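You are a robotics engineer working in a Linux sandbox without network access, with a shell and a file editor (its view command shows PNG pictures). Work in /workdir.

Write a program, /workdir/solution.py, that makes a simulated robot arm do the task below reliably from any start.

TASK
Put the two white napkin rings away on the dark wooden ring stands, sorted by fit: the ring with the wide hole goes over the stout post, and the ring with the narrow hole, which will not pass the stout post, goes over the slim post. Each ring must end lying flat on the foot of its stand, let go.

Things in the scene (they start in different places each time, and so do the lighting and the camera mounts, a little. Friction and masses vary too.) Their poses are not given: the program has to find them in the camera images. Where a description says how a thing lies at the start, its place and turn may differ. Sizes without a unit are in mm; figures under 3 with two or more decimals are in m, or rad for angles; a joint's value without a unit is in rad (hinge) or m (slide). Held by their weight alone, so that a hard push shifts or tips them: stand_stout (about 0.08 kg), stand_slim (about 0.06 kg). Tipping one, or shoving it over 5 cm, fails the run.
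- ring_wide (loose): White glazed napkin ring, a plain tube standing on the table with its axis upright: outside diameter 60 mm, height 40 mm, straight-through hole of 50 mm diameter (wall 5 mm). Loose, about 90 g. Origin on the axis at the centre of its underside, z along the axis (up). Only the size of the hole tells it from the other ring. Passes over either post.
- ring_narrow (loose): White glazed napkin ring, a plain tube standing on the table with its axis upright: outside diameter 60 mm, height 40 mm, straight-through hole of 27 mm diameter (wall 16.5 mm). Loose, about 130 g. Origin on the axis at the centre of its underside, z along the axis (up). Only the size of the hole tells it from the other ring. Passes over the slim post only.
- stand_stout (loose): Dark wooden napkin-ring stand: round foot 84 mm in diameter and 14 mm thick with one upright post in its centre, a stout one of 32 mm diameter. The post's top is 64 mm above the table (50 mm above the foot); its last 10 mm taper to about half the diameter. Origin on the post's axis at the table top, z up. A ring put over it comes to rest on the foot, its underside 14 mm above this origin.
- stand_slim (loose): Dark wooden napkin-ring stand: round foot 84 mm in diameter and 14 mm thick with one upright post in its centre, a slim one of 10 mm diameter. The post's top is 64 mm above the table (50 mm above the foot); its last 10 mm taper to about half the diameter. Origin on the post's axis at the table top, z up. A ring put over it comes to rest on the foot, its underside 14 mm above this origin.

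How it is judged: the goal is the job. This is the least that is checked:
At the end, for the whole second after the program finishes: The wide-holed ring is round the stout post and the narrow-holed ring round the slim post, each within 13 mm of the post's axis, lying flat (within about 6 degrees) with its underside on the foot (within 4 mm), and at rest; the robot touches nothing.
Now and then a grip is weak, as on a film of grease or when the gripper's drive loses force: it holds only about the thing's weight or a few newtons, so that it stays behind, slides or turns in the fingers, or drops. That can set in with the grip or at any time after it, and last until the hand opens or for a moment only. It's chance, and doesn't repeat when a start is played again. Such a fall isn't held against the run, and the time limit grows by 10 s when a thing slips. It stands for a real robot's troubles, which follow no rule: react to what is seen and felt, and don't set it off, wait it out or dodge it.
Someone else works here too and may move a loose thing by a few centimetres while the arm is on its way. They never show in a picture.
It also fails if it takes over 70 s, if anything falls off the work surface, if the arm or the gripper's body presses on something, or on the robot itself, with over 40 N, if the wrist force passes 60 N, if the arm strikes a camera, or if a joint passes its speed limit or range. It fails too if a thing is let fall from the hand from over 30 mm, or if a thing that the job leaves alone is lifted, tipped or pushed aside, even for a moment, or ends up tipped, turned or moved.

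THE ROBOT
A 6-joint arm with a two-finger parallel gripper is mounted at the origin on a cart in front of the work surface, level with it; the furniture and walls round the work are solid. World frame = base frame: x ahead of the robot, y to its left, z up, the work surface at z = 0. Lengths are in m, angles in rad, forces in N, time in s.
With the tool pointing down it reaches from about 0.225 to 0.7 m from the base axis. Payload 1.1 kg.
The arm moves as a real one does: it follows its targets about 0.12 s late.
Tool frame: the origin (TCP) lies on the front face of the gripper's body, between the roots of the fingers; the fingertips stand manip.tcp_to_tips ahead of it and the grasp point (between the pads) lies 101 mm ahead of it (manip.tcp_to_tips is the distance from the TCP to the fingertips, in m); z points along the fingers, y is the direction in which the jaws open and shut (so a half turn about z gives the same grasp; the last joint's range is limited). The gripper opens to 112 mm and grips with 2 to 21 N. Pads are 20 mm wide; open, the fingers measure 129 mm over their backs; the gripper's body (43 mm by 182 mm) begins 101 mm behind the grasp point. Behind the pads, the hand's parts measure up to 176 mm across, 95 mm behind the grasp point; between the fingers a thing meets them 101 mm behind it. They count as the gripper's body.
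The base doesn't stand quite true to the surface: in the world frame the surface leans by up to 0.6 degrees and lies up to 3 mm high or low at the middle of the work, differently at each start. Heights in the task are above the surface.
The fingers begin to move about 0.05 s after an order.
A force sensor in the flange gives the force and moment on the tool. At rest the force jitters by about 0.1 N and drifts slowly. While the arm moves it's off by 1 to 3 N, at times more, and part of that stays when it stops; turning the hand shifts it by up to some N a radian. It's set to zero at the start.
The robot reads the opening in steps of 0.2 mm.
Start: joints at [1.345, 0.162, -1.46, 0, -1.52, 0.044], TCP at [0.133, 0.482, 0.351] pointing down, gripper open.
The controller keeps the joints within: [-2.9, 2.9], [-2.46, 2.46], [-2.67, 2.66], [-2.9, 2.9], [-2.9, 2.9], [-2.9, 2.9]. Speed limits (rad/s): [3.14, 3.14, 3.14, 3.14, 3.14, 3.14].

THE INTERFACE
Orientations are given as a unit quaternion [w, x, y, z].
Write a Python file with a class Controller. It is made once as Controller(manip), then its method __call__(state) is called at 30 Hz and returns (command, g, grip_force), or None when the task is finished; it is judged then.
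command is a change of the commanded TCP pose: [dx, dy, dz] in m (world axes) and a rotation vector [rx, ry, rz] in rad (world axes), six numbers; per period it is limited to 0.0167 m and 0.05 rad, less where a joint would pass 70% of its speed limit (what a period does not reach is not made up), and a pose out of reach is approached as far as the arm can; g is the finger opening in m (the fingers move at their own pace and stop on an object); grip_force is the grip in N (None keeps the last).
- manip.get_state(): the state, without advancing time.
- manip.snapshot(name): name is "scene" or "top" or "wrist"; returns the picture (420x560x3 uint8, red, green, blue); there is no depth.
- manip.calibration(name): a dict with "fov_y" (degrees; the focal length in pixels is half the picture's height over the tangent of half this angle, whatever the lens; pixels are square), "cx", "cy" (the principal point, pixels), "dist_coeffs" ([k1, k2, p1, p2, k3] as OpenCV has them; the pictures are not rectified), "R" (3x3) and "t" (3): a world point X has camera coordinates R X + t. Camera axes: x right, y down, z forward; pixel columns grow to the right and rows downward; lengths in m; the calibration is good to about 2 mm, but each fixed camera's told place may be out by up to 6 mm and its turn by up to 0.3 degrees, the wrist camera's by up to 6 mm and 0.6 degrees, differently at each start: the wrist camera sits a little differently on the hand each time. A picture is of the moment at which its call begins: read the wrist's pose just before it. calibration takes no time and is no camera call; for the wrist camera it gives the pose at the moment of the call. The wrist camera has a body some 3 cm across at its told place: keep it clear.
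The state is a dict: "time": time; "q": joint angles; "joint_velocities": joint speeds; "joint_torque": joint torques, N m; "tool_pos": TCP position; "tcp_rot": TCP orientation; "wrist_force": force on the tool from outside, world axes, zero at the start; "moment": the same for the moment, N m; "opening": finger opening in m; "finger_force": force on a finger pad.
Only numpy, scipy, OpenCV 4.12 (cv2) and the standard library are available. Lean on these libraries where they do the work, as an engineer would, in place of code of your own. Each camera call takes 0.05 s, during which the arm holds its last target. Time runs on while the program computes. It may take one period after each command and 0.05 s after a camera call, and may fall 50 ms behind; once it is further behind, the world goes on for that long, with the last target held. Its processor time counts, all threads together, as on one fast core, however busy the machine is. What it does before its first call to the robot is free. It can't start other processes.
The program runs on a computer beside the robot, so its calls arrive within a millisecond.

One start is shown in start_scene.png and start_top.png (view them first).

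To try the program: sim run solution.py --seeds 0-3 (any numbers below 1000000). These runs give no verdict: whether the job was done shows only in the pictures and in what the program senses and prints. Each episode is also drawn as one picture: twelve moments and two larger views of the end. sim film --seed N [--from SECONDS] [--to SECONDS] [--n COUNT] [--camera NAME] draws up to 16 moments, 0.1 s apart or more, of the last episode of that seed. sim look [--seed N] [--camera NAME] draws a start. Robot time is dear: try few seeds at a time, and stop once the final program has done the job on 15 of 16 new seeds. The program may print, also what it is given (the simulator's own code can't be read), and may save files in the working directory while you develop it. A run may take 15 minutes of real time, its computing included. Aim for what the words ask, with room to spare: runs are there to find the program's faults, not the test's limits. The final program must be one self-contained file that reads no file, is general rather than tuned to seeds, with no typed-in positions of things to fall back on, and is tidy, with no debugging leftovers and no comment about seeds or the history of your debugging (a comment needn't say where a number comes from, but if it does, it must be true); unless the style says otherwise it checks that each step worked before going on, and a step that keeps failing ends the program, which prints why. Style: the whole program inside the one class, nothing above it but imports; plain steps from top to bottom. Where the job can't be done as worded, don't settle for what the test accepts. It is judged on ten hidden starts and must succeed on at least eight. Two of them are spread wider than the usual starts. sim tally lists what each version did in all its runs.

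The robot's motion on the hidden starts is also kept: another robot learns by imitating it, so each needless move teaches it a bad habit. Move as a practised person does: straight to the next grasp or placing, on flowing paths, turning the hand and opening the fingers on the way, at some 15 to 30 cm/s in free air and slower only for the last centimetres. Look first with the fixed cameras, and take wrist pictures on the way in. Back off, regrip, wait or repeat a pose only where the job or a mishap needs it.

```bash
cd /workdir; ls -la; sim --help; nproc
```

View /workdir/start_scene.png

View /workdir/start_top.png

```text
total 696
drwxr-xr-x  3 agent agent   4096 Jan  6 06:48 .
drwxr-xr-x 23 root  root    4096 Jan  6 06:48 ..
drwxr-xr-x  2 agent agent   4096 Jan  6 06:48 pics
-rw-r--r--  1 agent agent 345671 Jan  1  1970 start_scene.png
-rw-r--r--  1 agent agent 351105 Jan  1  1970 start_top.png
usage: sim [-h] {run,look,film,tally} ...

positional arguments:
  {run,look,film,tally}

options:
  -h, --help            show this help message and exit
4
```

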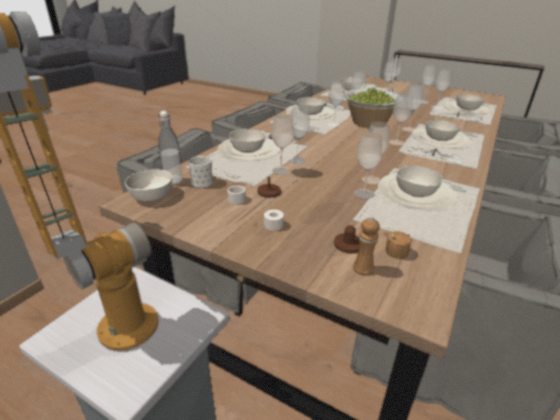

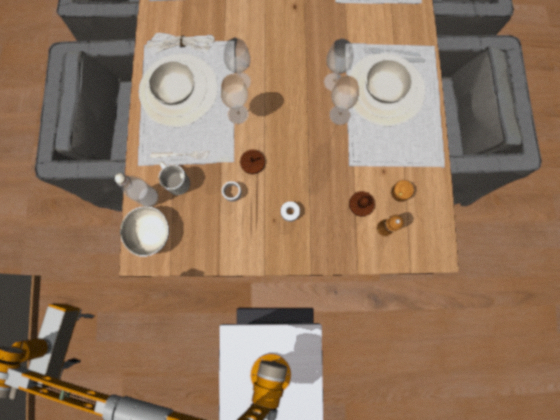

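```bash
cd /workdir; sim run -h; sim look -h; sim film -h; ls pics; python3 -c "import cv2,scipy,numpy;print(cv2.__version__,scipy.__version__,numpy.__version__)"; for s in 1 2 3 4 5 6; do sim look --seed $s --camera top; done
```

```text
usage: sim run [-h] [--seeds SEEDS] [--film] program

positional arguments:
  program

options:
  -h, --help     show this help message and exit
  --seeds SEEDS
  --film
usage: sim look [-h] [--seed SEED] [--camera CAMERA]

options:
  -h, --help       show this help message and exit
  --seed SEED
  --camera CAMERA
usage: sim film [-h] [--seed SEED] [--from START] [--to STOP] [--n N]
                [--camera CAMERA]

options:
  -h, --help       show this help message and exit
  --seed SEED
  --from START
  --to STOP
  --n N
  --camera CAMERA
4.12.0 1.16.1 2.3.5
picture: /workdir/pics/look_1.png
picture: /workdir/pics/look_2.png
picture: /workdir/pics/look_3.png
picture: /workdir/pics/look_4.png
picture: /workdir/pics/look_5.png
picture: /workdir/pics/look_6.png
```

```bash
cd /workdir; python3 -c "
import cv2,numpy as np
ims=[cv2.imread(f'pics/look_{i}.png') for i in range(1,7)]
print(ims[0].shape)
cv2.imwrite('m.png',np.vstack([np.hstack(ims[:3]),np.hstack(ims[3:])]))"
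```

View /workdir/m.png

```text
(420, 560, 3)
```

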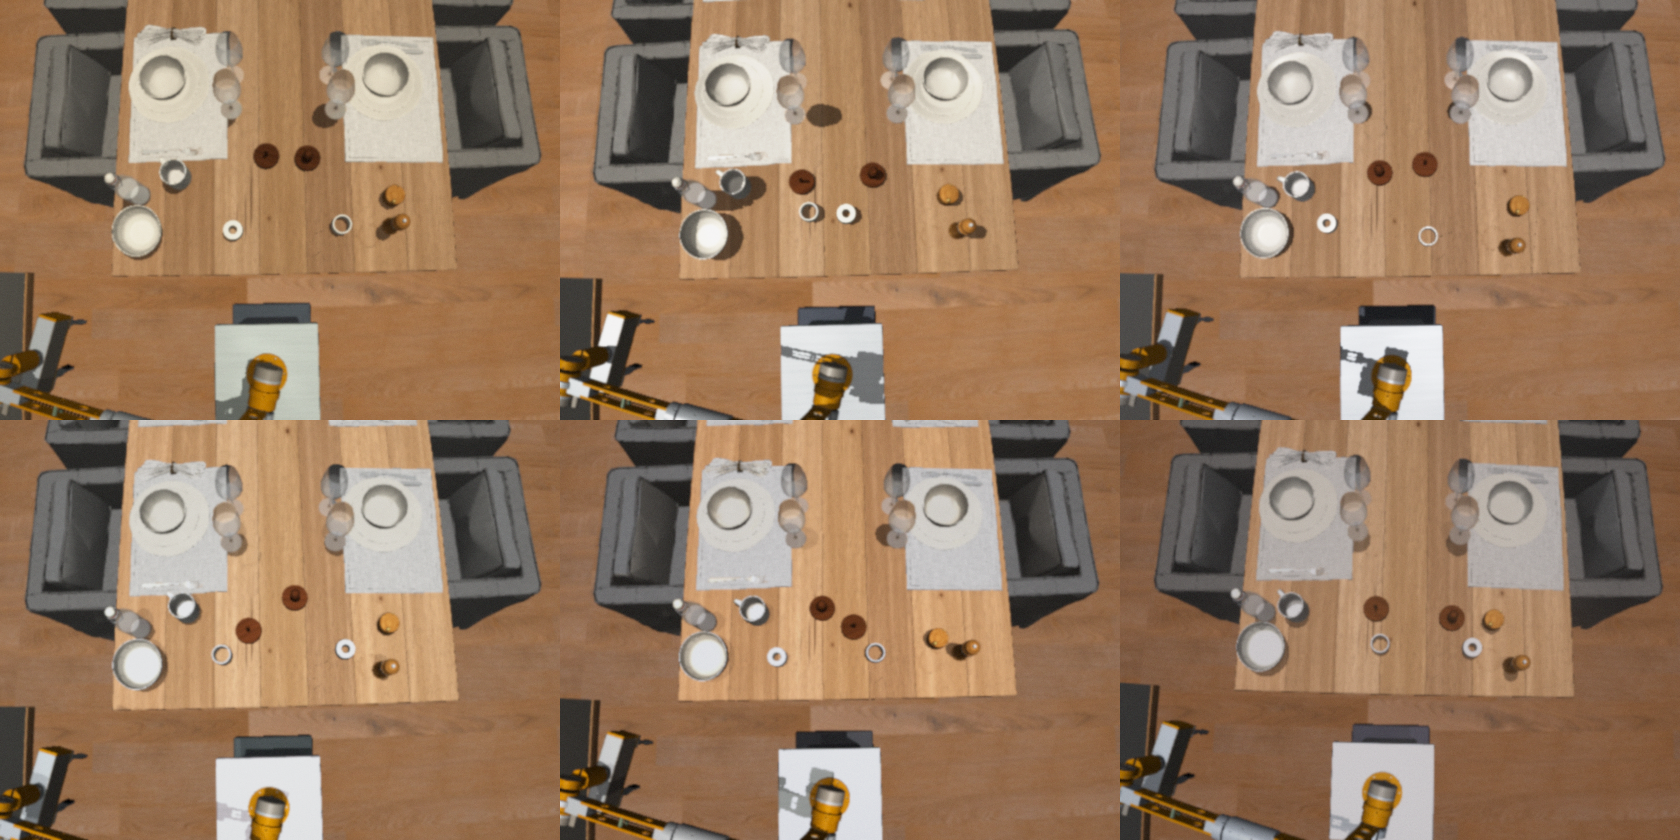

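```bash
cd /workdir; mkdir -p data; cat > probe.py <<'E'
import numpy as np, cv2, pickle, time
class Controller:
    def __init__(s,m):
        s.m=m
    def __call__(s,st):
        m=s.m
        print(st, m.tcp_to_tips, [a for a in dir(m) if a[0]!='_'])
        d={}
        for n in ('top','scene','wrist'):
            c=m.calibration(n); d[n]=(m.snapshot(n),c); print(n,c,-np.array(c['R']).T@np.array(c['t']))
        d['st']=st
        pickle.dump(d,open('data/p%d.pkl'%(time.time()*1000),'wb'))
        return None
E
sim run probe.py --seeds 0; ls data pics
```

```text
seed 0: ran (1.45 s)
  peaks (forces smoothed over 0.04 s; joint_speed as a share of its limit): {'wrist_N': 0.01, 'joint_speed': 0.0}
  printed:
    {'time': 0.0, 'q': array([ 1.34501294,  0.16150101, -1.46652607,  0.00289352, -1.52021301,
            0.04378862]), 'joint_velocities': array([ 0.00127089, -0.00109886, -0.00299758, -0.00072138, -0.00206139,
            0.00017194]), 'joint_torque': array([-2.52971809e-03, -1.19982959e+01,  7.70136924e+00, -4.50095815e-01,
           -1.53611911e-01,  4.07401156e-03]), 'tool_pos': array([0.13229529, 0.48060686, 0.34796154]), 'tcp_rot': array([ 0.00101679,  0.79575517,  0.60560761, -0.00347854]), 'wrist_force': array([0., 0., 0.]), 'moment': array([-7.91758375e-05, -1.11402933e-03,  6.73887926e-04]), 'finger_force': 0.0, 'opening': 0.111537} 0.1125 ['MotionError', 'calibration', 'get_state', 'snapshot', 'tcp_to_tips']
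    top {'fov_y': 52.91957578756227, 'cx': 284.60602020598014, 'cy': 208.4978602783917, 'dist_coeffs': array([-0.10328282,  0.        ,  0.        ,  0.        ,  0.        ]), 'R': array([[ 0.0025975 , -0.99999133, -0.00325474],
           [-0.98465565, -0.00198971, -0.17449724],
           [ 0.17448925,  0.00365805, -0.98465228]]), 't': array([-0.04182593,  0.53100543,  1.26055461])} [ 0.3030129  -0.04538019  1.33373083]
    scene {'fov_y': 58.0994849870691, 'cx': 281.66218548814334, 'cy': 206.45358013143925, 'dist_coeffs': array([-0.01591635,  0.        ,  0.        ,  0.        ,  0.        ]), 'R': array([[ 0.4822668 , -0.87539553, -0.0331874 ],
           [-0.48331142, -0.23428371, -0.84351717],
           [ 0.73063589,  0.42284017, -0.53607591]]), 't': array([-0.30587802,  0.25876234,  0.83428194])} [-0.33697872 -0.55990837  0.65535764]
    wrist {'fov_y': 49.227183170201144, 'cx': 283.20615504682394, 'cy': 205.0717838251162, 'dist_coeffs': array([-0.06499168,  0.        ,  0.        ,  0.        ,  0.        ]), 'R': array([[ 0.96393649, -0.26612428, -0.00207564],
           [-0.25773217, -0.93542648,  0.24197404],
           [-0.06633677, -0.23271265, -0.9702805 ]]), 't': array([0.00775406, 0.45213311, 0.53324804])} [0.14442878 0.54909439 0.4080118 ]
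1 run
data:
p1799218197025.pkl

pics:
look_1.png
look_2.png
look_3.png
look_4.png
look_5.png
look_6.png
```

```bash
cd /workdir; for s in $(seq 7 30); do sim look --seed $s --camera top >/dev/null; cp pics/look_$s.png data/top_$s.png; done; for s in 1 2 3 4 5 6; do cp pics/look_$s.png data/top_$s.png; done; for s in $(seq 1 12); do sim look --seed $s --camera scene >/dev/null; cp pics/look_$s.png data/scene_$s.png; done
python3 -c "
import cv2,numpy as np
ims=[cv2.imread(f'data/top_{i}.png')[80:290,100:470] for i in range(7,31)]
cv2.imwrite('m.png',np.vstack([np.hstack(ims[i:i+4]) for i in range(0,24,4)]))
ims=[cv2.resize(cv2.imread(f'data/scene_{i}.png')[100:300,110:450],None,fx=1.6,fy=1.6,interpolation=cv2.INTER_CUBIC) for i in range(1,13)]
cv2.imwrite('m2.png',np.vstack([np.hstack(ims[i:i+3]) for i in range(0,12,3)]))"
```

View /workdir/m.png

View /workdir/m2.png

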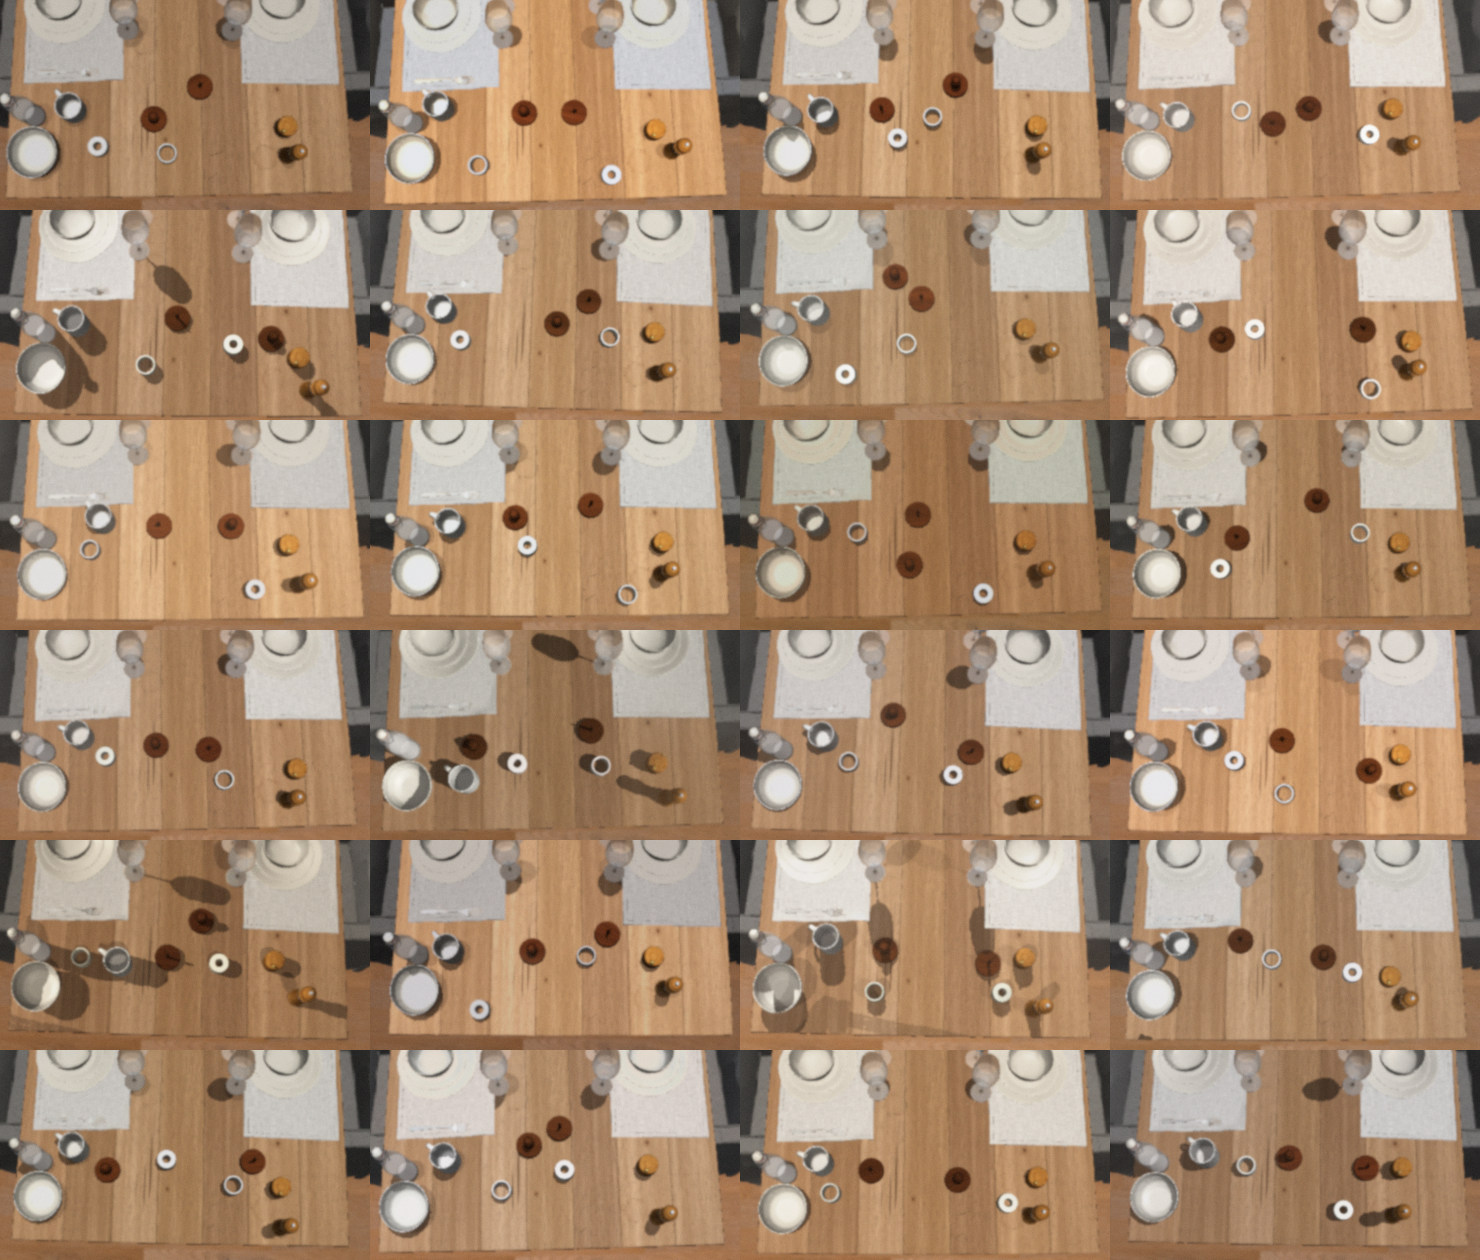

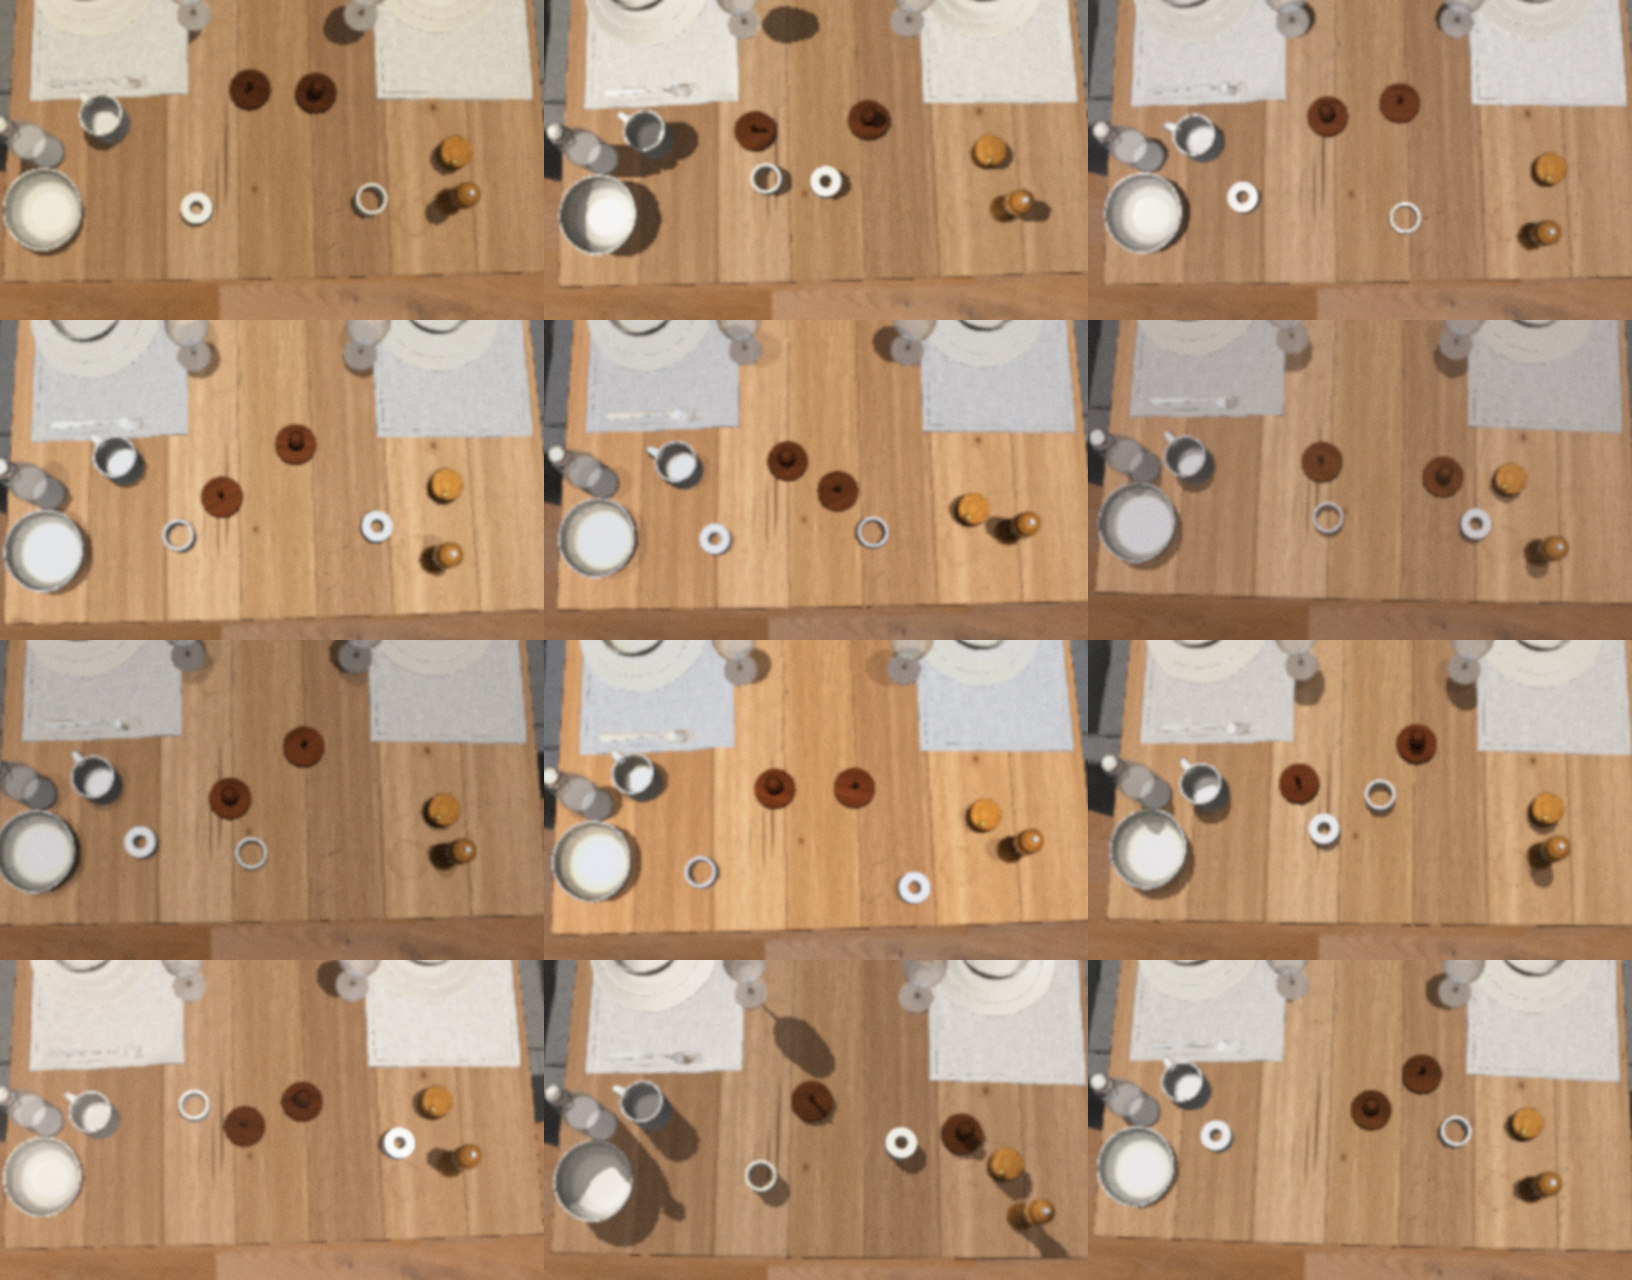

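```bash
cd /workdir; sim look --seed 23 --camera scene; sim look --seed 23 --camera wrist; ls pics | tr '\n' ' '
```

```text
picture: /workdir/pics/look_43.png
picture: /workdir/pics/look_44.png
look_1.png look_10.png look_11.png look_12.png look_13.png look_14.png look_15.png look_16.png look_17.png look_18.png look_19.png look_2.png look_20.png look_21.png look_22.png look_23.png look_24.png look_25.png look_26.png look_27.png look_28.png look_29.png look_3.png look_30.png look_31.png look_32.png look_33.png look_34.png look_35.png look_36.png look_37.png look_38.png look_39.png look_4.png look_40.png look_41.png look_42.png look_43.png look_44.png look_5.png look_6.png look_7.png look_8.png look_9.png
```

```bash
cd /workdir; for s in $(seq 1 12); do cp pics/look_$((s+30)).png data/scene_$s.png; done; for s in $(seq 13 30); do cp $(sim look --seed $s --camera scene | cut -d' ' -f2) data/scene_$s.png; done
python3 -c "
import cv2,numpy as np
ims=[cv2.resize(cv2.imread(f'data/scene_{i}.png')[100:300,110:450],None,fx=1.6,fy=1.6,interpolation=cv2.INTER_CUBIC) for i in [1,2,6,10,11,14,15,17,20,23,25,29]]
cv2.imwrite('m2.png',np.vstack([np.hstack(ims[i:i+3]) for i in range(0,12,3)]))"
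```

View /workdir/m2.png

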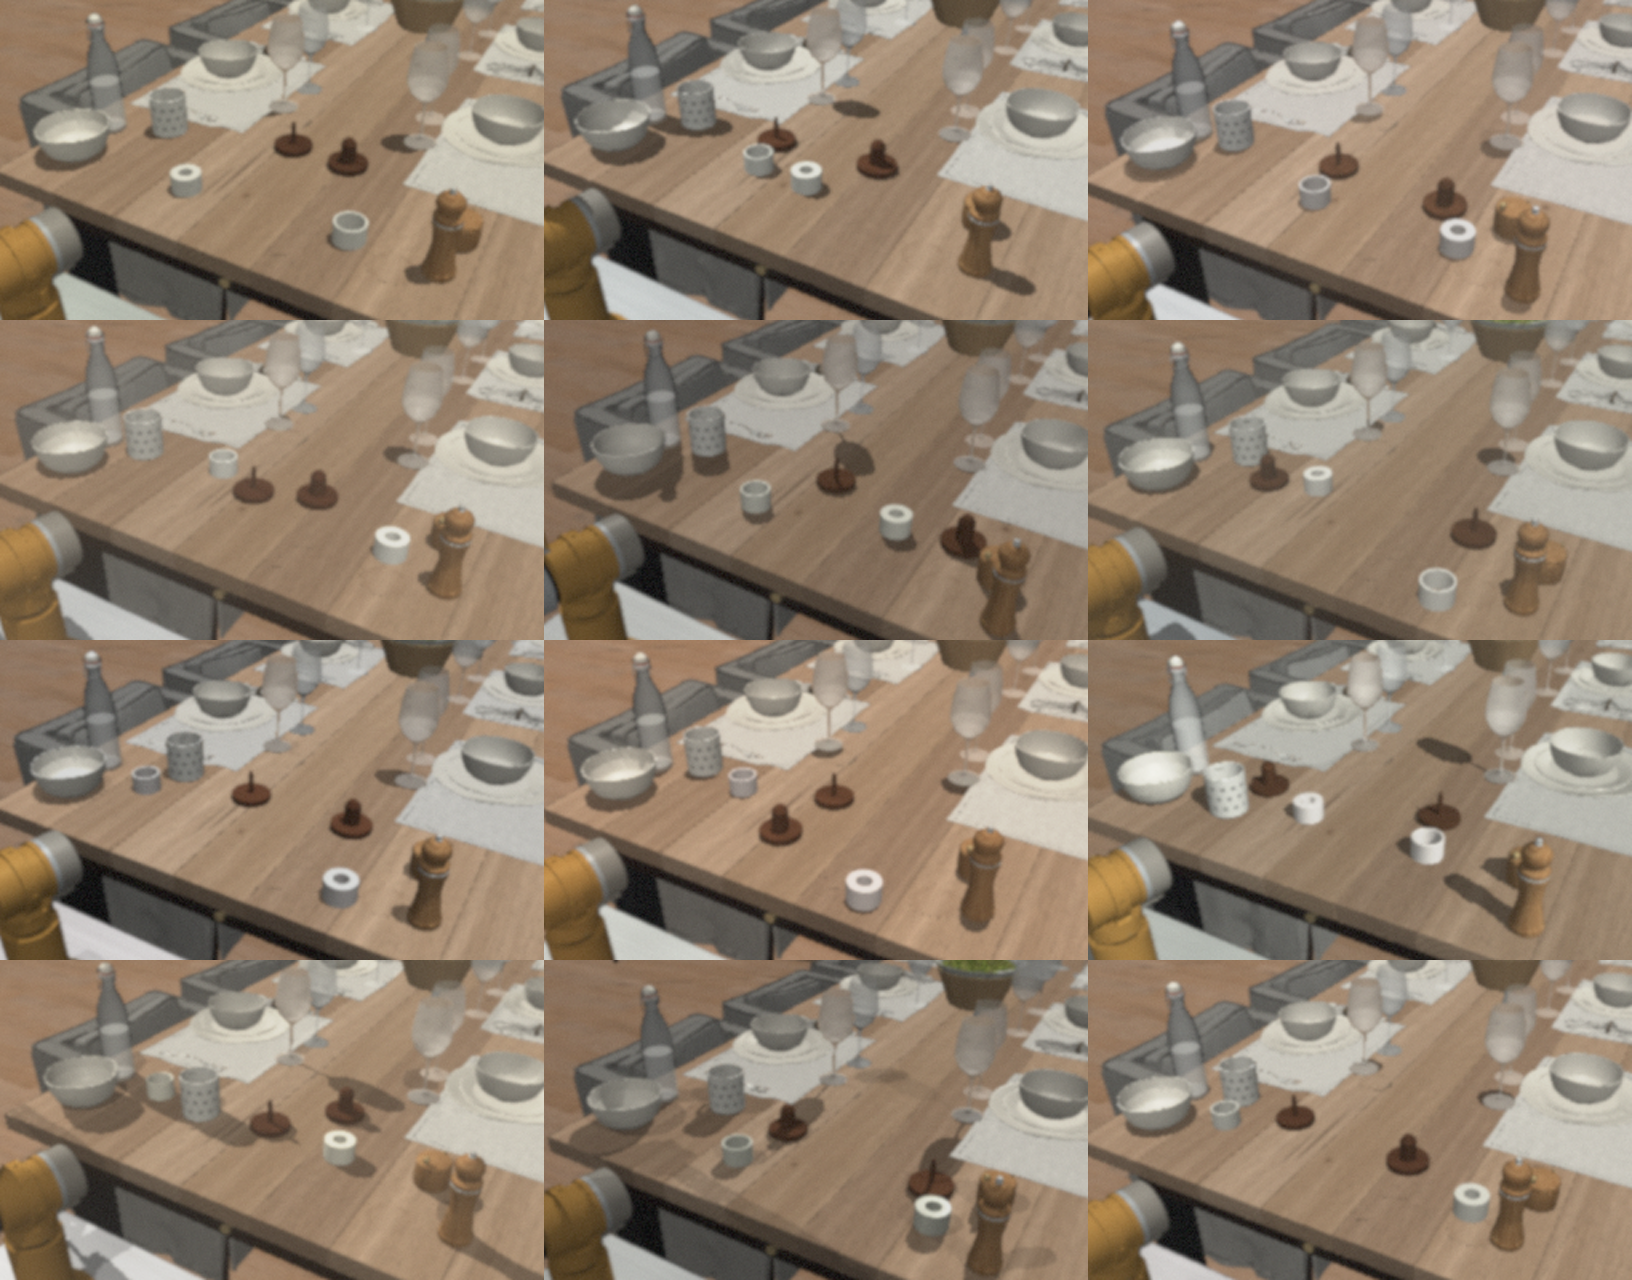

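```bash
cd /workdir; python3 -c "
import cv2,numpy as np
rows=[]
for i in [10,11,17,20,23,25]:
  r=[]
  for n,sl in (('top',np.s_[90:290,100:470]),):
    im=cv2.imread(f'data/{n}_{i}.png')[sl]; L=np.log(cv2.GaussianBlur(im.astype(np.float32),(0,0),.7)+2)
    a=L[...,2]-L[...,1]; b=L[...,1]-L[...,0]
    print(i,np.median(a[110:170,120:240]),np.median(b[110:170,120:240]))
    f=lambda x,lo,hi:cv2.applyColorMap(np.clip((x-lo)/(hi-lo)*255,0,255).astype(np.uint8),cv2.COLORMAP_TURBO)
    r+=[im,f(a,-.1,.9),f(b,-.1,.9),f(a-b,-.4,.4)]
  rows.append(np.hstack(r))
cv2.imwrite('m.png',np.vstack(rows))
rows=[]
for i in [10,11,17,20,23,25]:
  r=[]
  for n,sl in (('scene',np.s_[100:300,100:470]),):
    im=cv2.imread(f'data/{n}_{i}.png')[sl]; L=np.log(cv2.GaussianBlur(im.astype(np.float32),(0,0),.7)+2)
    a=L[...,2]-L[...,1]; b=L[...,1]-L[...,0]
    r+=[im,f(a,-.1,.9),f(b,-.1,.9),f(a-b,-.4,.4)]
  rows.append(np.hstack(r))
cv2.imwrite('m2.png',np.vstack(rows))"
```

View /workdir/m.png

View /workdir/m2.png

```text
10 0.2757423 0.31921935
11 0.26088905 0.30674553
17 0.3166268 0.39025164
20 0.25849986 0.31537342
23 0.29768682 0.3625884
25 0.2636416 0.31883955
```

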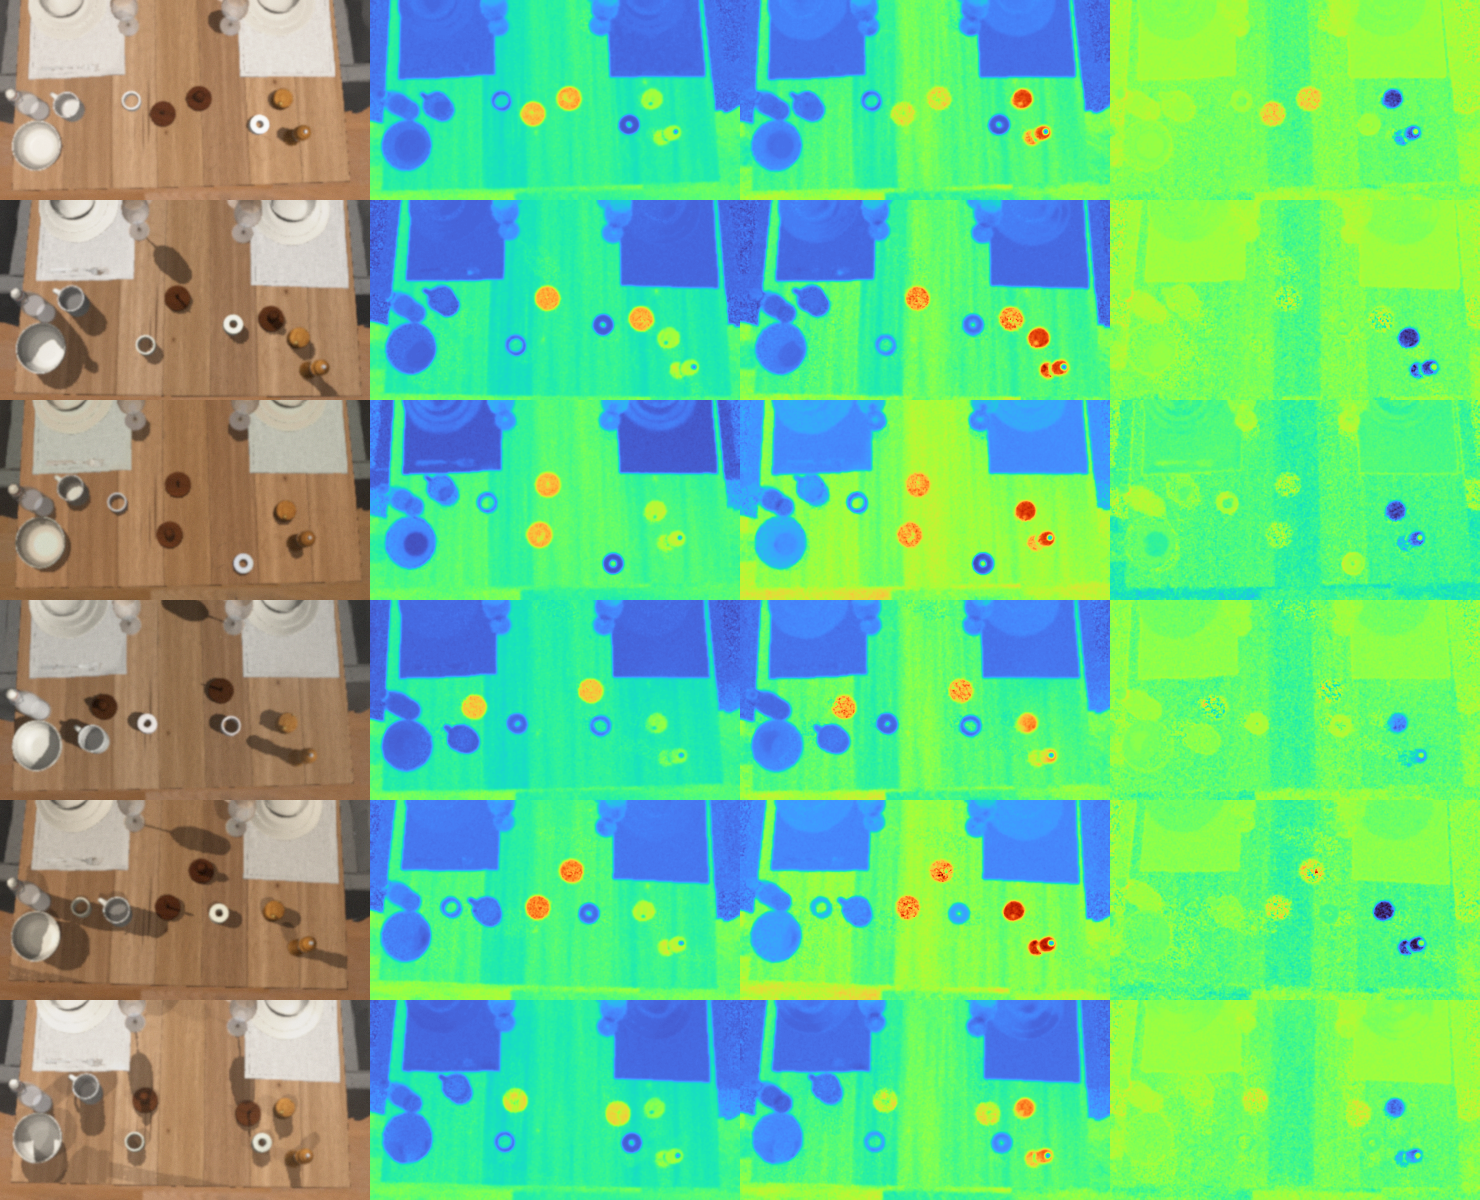

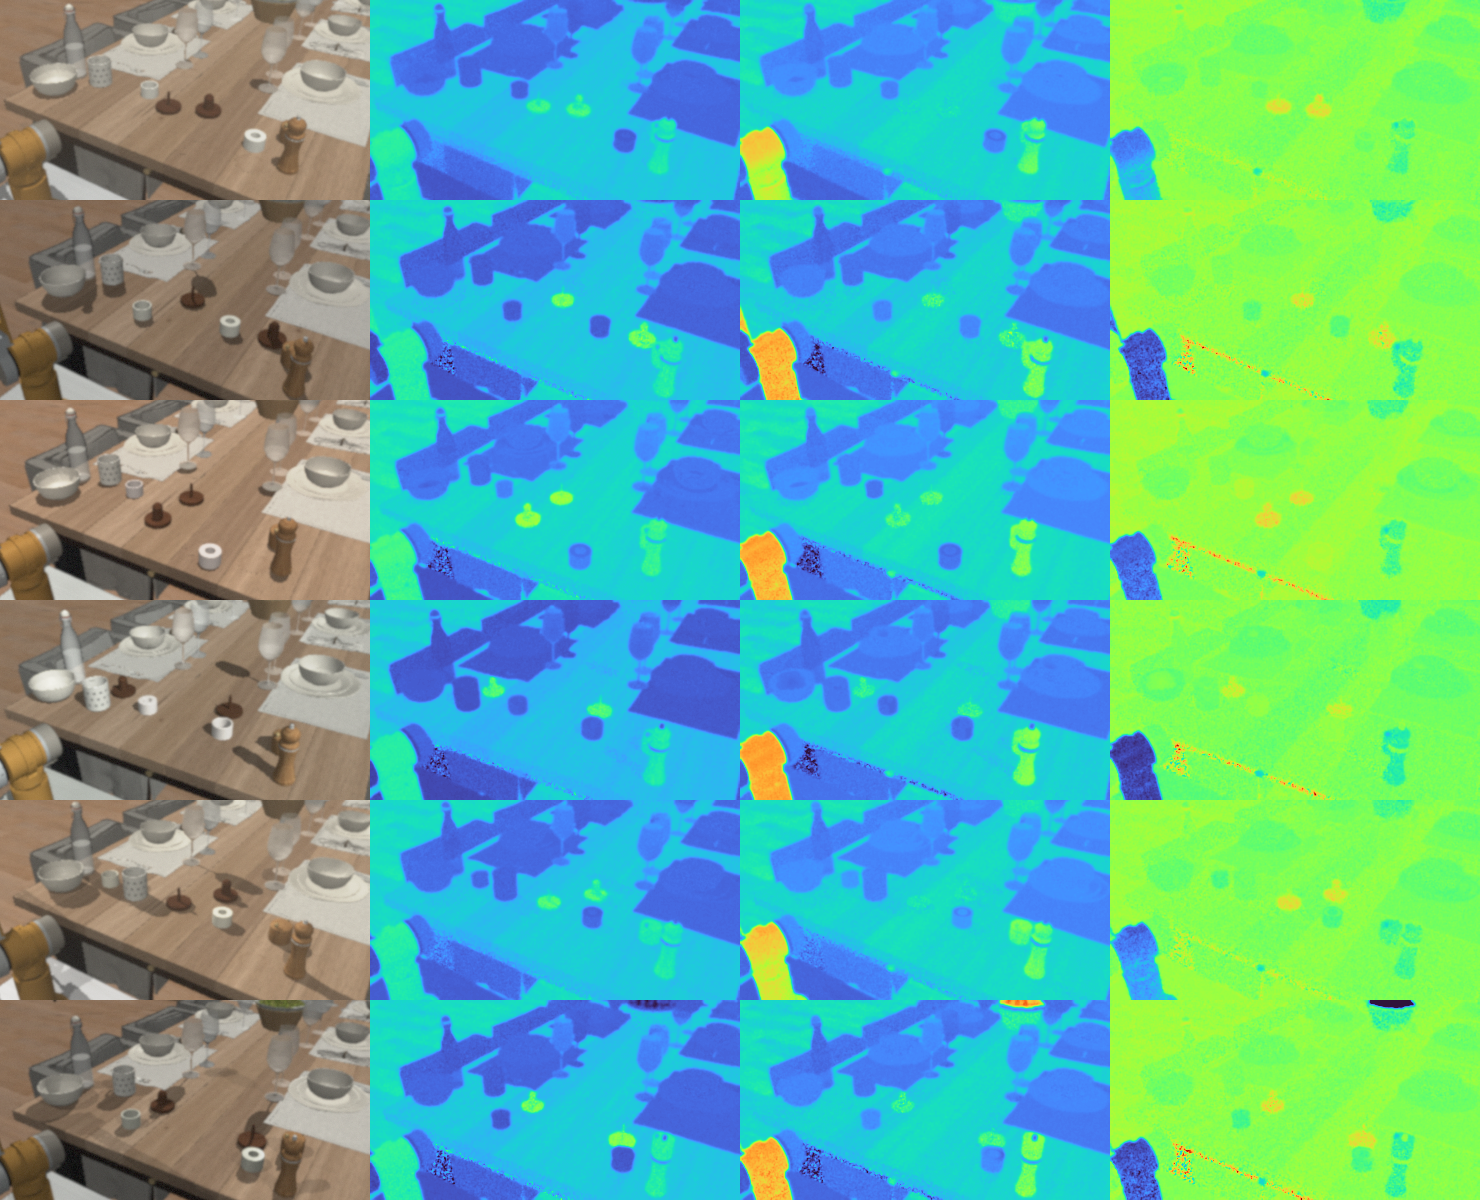

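```bash
cd /workdir; cat > det.py <<'E'
import numpy as np, cv2
def project(cal,P):
    c=P@np.asarray(cal['R']).T+cal['t']; u=c[...,:2]/c[...,2:]
    u=u*(1+cal['dist_coeffs'][0]*(u**2).sum(-1,keepdims=True))
    return u*210/np.tan(np.radians(cal['fov_y']/2))+[cal['cx'],cal['cy']]
def chroma(im):
    L=np.log(cv2.GaussianBlur(im.astype(np.float32),(0,0),.7)+2)
    return np.dstack([L[...,0]-L[...,1],L[...,1]-L[...,2]])
xs=np.arange(.22,.78,.002); ys=np.arange(-.5,.5,.002)
def plan(f,cal,z):
    X,Y=np.meshgrid(xs,ys,indexing='ij')
    return cv2.remap(f,project(cal,np.dstack([X,Y,X*0+z])).astype(np.float32),None,cv2.INTER_LINEAR)
def tmpl(r0,r1):
    k=np.arange(-1,1.01,1/ (n:=int((r1+.012)/.002)))*n*.002
    r=np.hypot(*np.meshgrid(k,k))
    return cv2.GaussianBlur(((r>=r0)&(r<=r1)).astype(np.float32),(0,0),1.3)
def peaks(s,n):
    out=[];s=s.copy()
    for _ in range(n):
        i,j=np.unravel_index(s.argmax(),s.shape); out.append((round(xs[i],3),round(ys[j],3),round(float(s[i,j]),2))); cv2.circle(s,(j,i),25,-1,-1)
    return out
def match(m,t):
    p=len(t)//2
    return 1-cv2.matchTemplate(cv2.copyMakeBorder(m,p,p,p,p,cv2.BORDER_CONSTANT),t,cv2.TM_SQDIFF)/(t**2).sum()
def detect(im,cal):
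    f=chroma(im); wood=np.median(plan(f,cal,0)[60:160,150:350].reshape(-1,2),0)
    p=plan(f,cal,.03)-wood; pale=np.clip(-(p.sum(-1)+.1)/.3,0,1).astype(np.float32)
    p=plan(f,cal,.014)-wood; red=np.clip((p[...,0]-.08)/.12,0,1).astype(np.float32)
    return peaks(match(pale,tmpl(.022,.032)),3),peaks(match(pale,tmpl(.012,.032)),3),peaks(match(red,tmpl(-1,.044)),3)
if __name__=='__main__':
    import pickle,glob
    d=pickle.load(open(sorted(glob.glob('data/p*.pkl'))[0],'rb'))
    for i in range(1,31):
        print(i,*[[tuple(map(float,x)) for x in r] for r in detect(cv2.imread(f'data/top_{i}.png')[...,::-1],d['top'][1])])
E
python3 det.py
```

```text
1 [(0.484, -0.218, 0.83), (0.56, 0.098, 0.06), (0.522, -0.406, 0.06)] [(0.466, 0.122, 0.9), (0.486, -0.218, 0.67), (0.22, -0.088, 0.22)] [(0.706, -0.112, 0.94), (0.712, 0.02, 0.92), (0.276, 0.124, 0.42)]
2 [(0.524, 0.072, 0.8), (0.51, -0.434, 0.07), (0.458, -0.444, 0.07)] [(0.52, -0.044, 0.92), (0.524, 0.072, 0.75), (0.242, -0.102, 0.19)] [(0.648, -0.13, 0.94), (0.626, 0.098, 0.9), (0.264, 0.108, 0.45)]
3 [(0.448, -0.112, 0.96), (0.488, 0.204, 0.11), (0.396, -0.406, 0.05)] [(0.488, 0.204, 0.95), (0.448, -0.112, 0.63), (0.244, -0.106, 0.19)] [(0.684, -0.104, 0.94), (0.656, 0.042, 0.91), (0.27, 0.106, 0.48)]
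4 [(0.452, 0.156, 0.85), (0.572, 0.144, 0.14), (0.358, 0.094, 0.14)] [(0.47, -0.228, 0.93), (0.452, 0.156, 0.69), (0.562, 0.47, 0.19)] [(0.64, -0.072, 0.95), (0.532, 0.074, 0.91), (0.248, 0.118, 0.4)]
5 [(0.46, -0.136, 0.91), (0.246, -0.226, 0.17), (0.26, 0.028, 0.15)] [(0.446, 0.17, 0.92), (0.46, -0.136, 0.7), (0.266, 0.03, 0.15)] [(0.544, -0.068, 0.9), (0.604, 0.032, 0.88), (0.47, -0.424, 0.4)]
6 [(0.488, 0.038, 0.95), (0.476, -0.25, 0.13), (0.646, 0.136, 0.06)] [(0.476, -0.25, 0.95), (0.488, 0.038, 0.67), (0.244, 0.088, 0.21)] [(0.572, -0.19, 0.87), (0.602, 0.052, 0.85), (0.274, 0.148, 0.56)]
7 [(0.456, 0.016, 0.93), (0.49, -0.402, 0.06), (0.44, -0.418, 0.06)] [(0.478, 0.232, 0.9), (0.458, 0.016, 0.61), (0.244, -0.074, 0.2)] [(0.676, -0.088, 0.96), (0.568, 0.06, 0.94), (0.272, 0.14, 0.59)]
8 [(0.42, 0.198, 0.8), (0.254, 0.036, 0.46), (0.25, -0.334, 0.4)] [(0.39, -0.214, 0.9), (0.42, 0.198, 0.69), (0.254, 0.036, 0.59)] [(0.59, -0.102, 0.94), (0.588, 0.058, 0.91), (0.47, -0.43, 0.4)]
9 [(0.572, -0.064, 0.87), (0.384, 0.074, 0.11), (0.36, 0.118, 0.09)] [(0.504, 0.046, 0.9), (0.572, -0.064, 0.73), (0.748, 0.48, 0.3)] [(0.682, -0.138, 0.94), (0.6, 0.098, 0.89), (0.26, 0.102, 0.54)]
10 [(0.592, 0.13, 0.71), (0.5, -0.394, 0.06), (0.488, -0.446, 0.06)] [(0.516, -0.274, 0.86), (0.592, 0.13, 0.78), (0.242, -0.08, 0.19)] [(0.604, -0.086, 0.89), (0.554, 0.03, 0.86), (0.602, -0.352, 0.29)]
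11 [(0.452, 0.082, 0.85), (0.408, -0.482, 0.06), (0.358, -0.466, 0.06)] [(0.516, -0.192, 0.89), (0.452, 0.082, 0.74), (0.572, 0.294, 0.13)] [(0.604, -0.016, 0.93), (0.538, -0.316, 0.9), (0.47, -0.406, 0.37)]
12 [(0.54, -0.212, 0.89), (0.532, 0.136, 0.08), (0.604, 0.136, 0.07)] [(0.53, 0.258, 0.91), (0.54, -0.212, 0.73), (0.238, 0.094, 0.13)] [(0.66, -0.148, 0.9), (0.586, -0.046, 0.88), (0.266, 0.128, 0.64)]
13 [(0.518, 0.018, 0.9), (0.528, -0.44, 0.06), (0.478, -0.456, 0.06)] [(0.422, 0.206, 0.91), (0.518, 0.018, 0.66), (0.22, -0.11, 0.23)] [(0.67, -0.03, 0.95), (0.744, 0.058, 0.87), (0.276, 0.12, 0.26)]
14 [(0.378, -0.272, 0.78), (0.484, 0.13, 0.07), (0.362, 0.084, 0.06)] [(0.564, 0.086, 0.85), (0.378, -0.274, 0.69), (0.586, 0.284, 0.11)] [(0.568, -0.256, 0.9), (0.534, 0.194, 0.9), (0.528, -0.408, 0.36)]
15 [(0.532, 0.26, 0.89), (0.524, 0.126, 0.14), (0.6, 0.128, 0.14)] [(0.408, -0.258, 0.95), (0.532, 0.26, 0.7), (0.562, 0.116, 0.11)] [(0.612, -0.188, 0.95), (0.612, 0.042, 0.9), (0.256, 0.108, 0.4)]
16 [(0.392, -0.264, 0.9), (0.544, 0.124, 0.1), (0.434, 0.12, 0.1)] [(0.544, 0.046, 0.91), (0.392, -0.264, 0.71), (0.75, 0.498, 0.2)] [(0.682, -0.156, 0.94), (0.64, 0.088, 0.89), (0.264, 0.126, 0.49)]
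17 [(0.586, 0.174, 0.6), (0.264, -0.216, 0.08), (0.284, 0.024, 0.08)] [(0.394, -0.22, 0.86), (0.586, 0.174, 0.68), (0.244, -0.102, 0.23)] [(0.65, -0.018, 0.92), (0.486, 0.008, 0.9), (0.564, -0.362, 0.24)]
18 [(0.584, -0.246, 0.78), (0.5, -0.412, 0.06), (0.45, -0.428, 0.06)] [(0.47, 0.192, 0.9), (0.586, -0.246, 0.74), (0.748, 0.478, 0.22)] [(0.698, -0.112, 0.91), (0.572, 0.146, 0.88), (0.258, 0.102, 0.43)]
19 [(0.468, -0.164, 0.91), (0.244, -0.098, 0.1), (0.424, -0.374, 0.06)] [(0.542, 0.21, 0.92), (0.468, -0.164, 0.7), (0.594, 0.282, 0.11)] [(0.568, -0.116, 0.92), (0.582, 0.052, 0.86), (0.504, -0.394, 0.36)]
20 [(0.512, -0.182, 0.76), (0.446, -0.43, 0.05), (0.394, -0.44, 0.05)] [(0.518, 0.078, 0.84), (0.512, -0.182, 0.78), (0.242, -0.084, 0.2)] [(0.63, -0.156, 0.91), (0.576, 0.22, 0.9), (0.264, 0.128, 0.42)]
21 [(0.524, 0.2, 0.91), (0.484, -0.128, 0.1), (0.426, -0.384, 0.05)] [(0.484, -0.128, 0.94), (0.524, 0.2, 0.73), (0.596, 0.47, 0.14)] [(0.558, -0.188, 0.9), (0.68, 0.062, 0.69), (0.256, 0.132, 0.41)]
22 [(0.426, -0.008, 0.94), (0.37, 0.084, 0.12), (0.402, 0.124, 0.1)] [(0.528, 0.15, 0.9), (0.426, -0.008, 0.66), (0.75, 0.498, 0.2)] [(0.596, 0.0, 0.91), (0.5, -0.274, 0.9), (0.256, 0.116, 0.41)]
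23 [(0.57, 0.29, 0.75), (0.484, -0.432, 0.07), (0.432, -0.432, 0.06)] [(0.552, -0.148, 0.89), (0.57, 0.29, 0.75), (0.244, 0.112, 0.2)] [(0.696, -0.094, 0.92), (0.574, 0.014, 0.91), (0.272, 0.144, 0.42)]
24 [(0.576, -0.138, 0.9), (0.54, 0.122, 0.23), (0.612, 0.122, 0.22)] [(0.406, 0.192, 0.93), (0.576, -0.138, 0.66), (0.542, 0.114, 0.2)] [(0.652, -0.208, 0.97), (0.594, 0.032, 0.92), (0.28, 0.1, 0.59)]
25 [(0.462, 0.116, 0.91), (0.426, -0.398, 0.06), (0.402, -0.444, 0.06)] [(0.46, -0.28, 0.92), (0.462, 0.116, 0.77), (0.24, 0.1, 0.17)] [(0.554, -0.24, 0.86), (0.596, 0.088, 0.75), (0.414, -0.4, 0.21)]
26 [(0.564, 0.034, 0.85), (0.524, -0.22, 0.06), (0.468, -0.402, 0.05)] [(0.524, -0.22, 0.92), (0.566, 0.034, 0.73), (0.592, 0.308, 0.11)] [(0.576, -0.13, 0.87), (0.628, 0.136, 0.81), (0.258, 0.114, 0.38)]
27 [(0.514, -0.19, 0.81), (0.554, 0.098, 0.06), (0.574, 0.144, 0.06)] [(0.596, 0.018, 0.9), (0.514, -0.192, 0.75), (0.244, 0.1, 0.21)] [(0.566, 0.208, 0.92), (0.594, -0.258, 0.9), (0.276, 0.136, 0.48)]
28 [(0.498, 0.126, 0.85), (0.562, -0.07, 0.06), (0.378, 0.106, 0.05)] [(0.562, -0.07, 0.92), (0.498, 0.126, 0.73), (0.588, 0.472, 0.15)] [(0.704, -0.054, 0.94), (0.648, 0.044, 0.92), (0.258, 0.124, 0.76)]
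29 [(0.488, 0.256, 0.83), (0.362, 0.088, 0.07), (0.494, 0.128, 0.07)] [(0.458, -0.298, 0.91), (0.488, 0.256, 0.71), (0.748, 0.498, 0.14)] [(0.534, -0.144, 0.91), (0.564, 0.132, 0.86), (0.252, 0.116, 0.36)]
30 [(0.576, 0.114, 0.76), (0.408, -0.394, 0.05), (0.458, -0.376, 0.05)] [(0.436, -0.19, 0.91), (0.576, 0.114, 0.79), (0.75, 0.498, 0.23)] [(0.572, -0.268, 0.94), (0.606, -0.022, 0.93), (0.574, -0.38, 0.37)]
```

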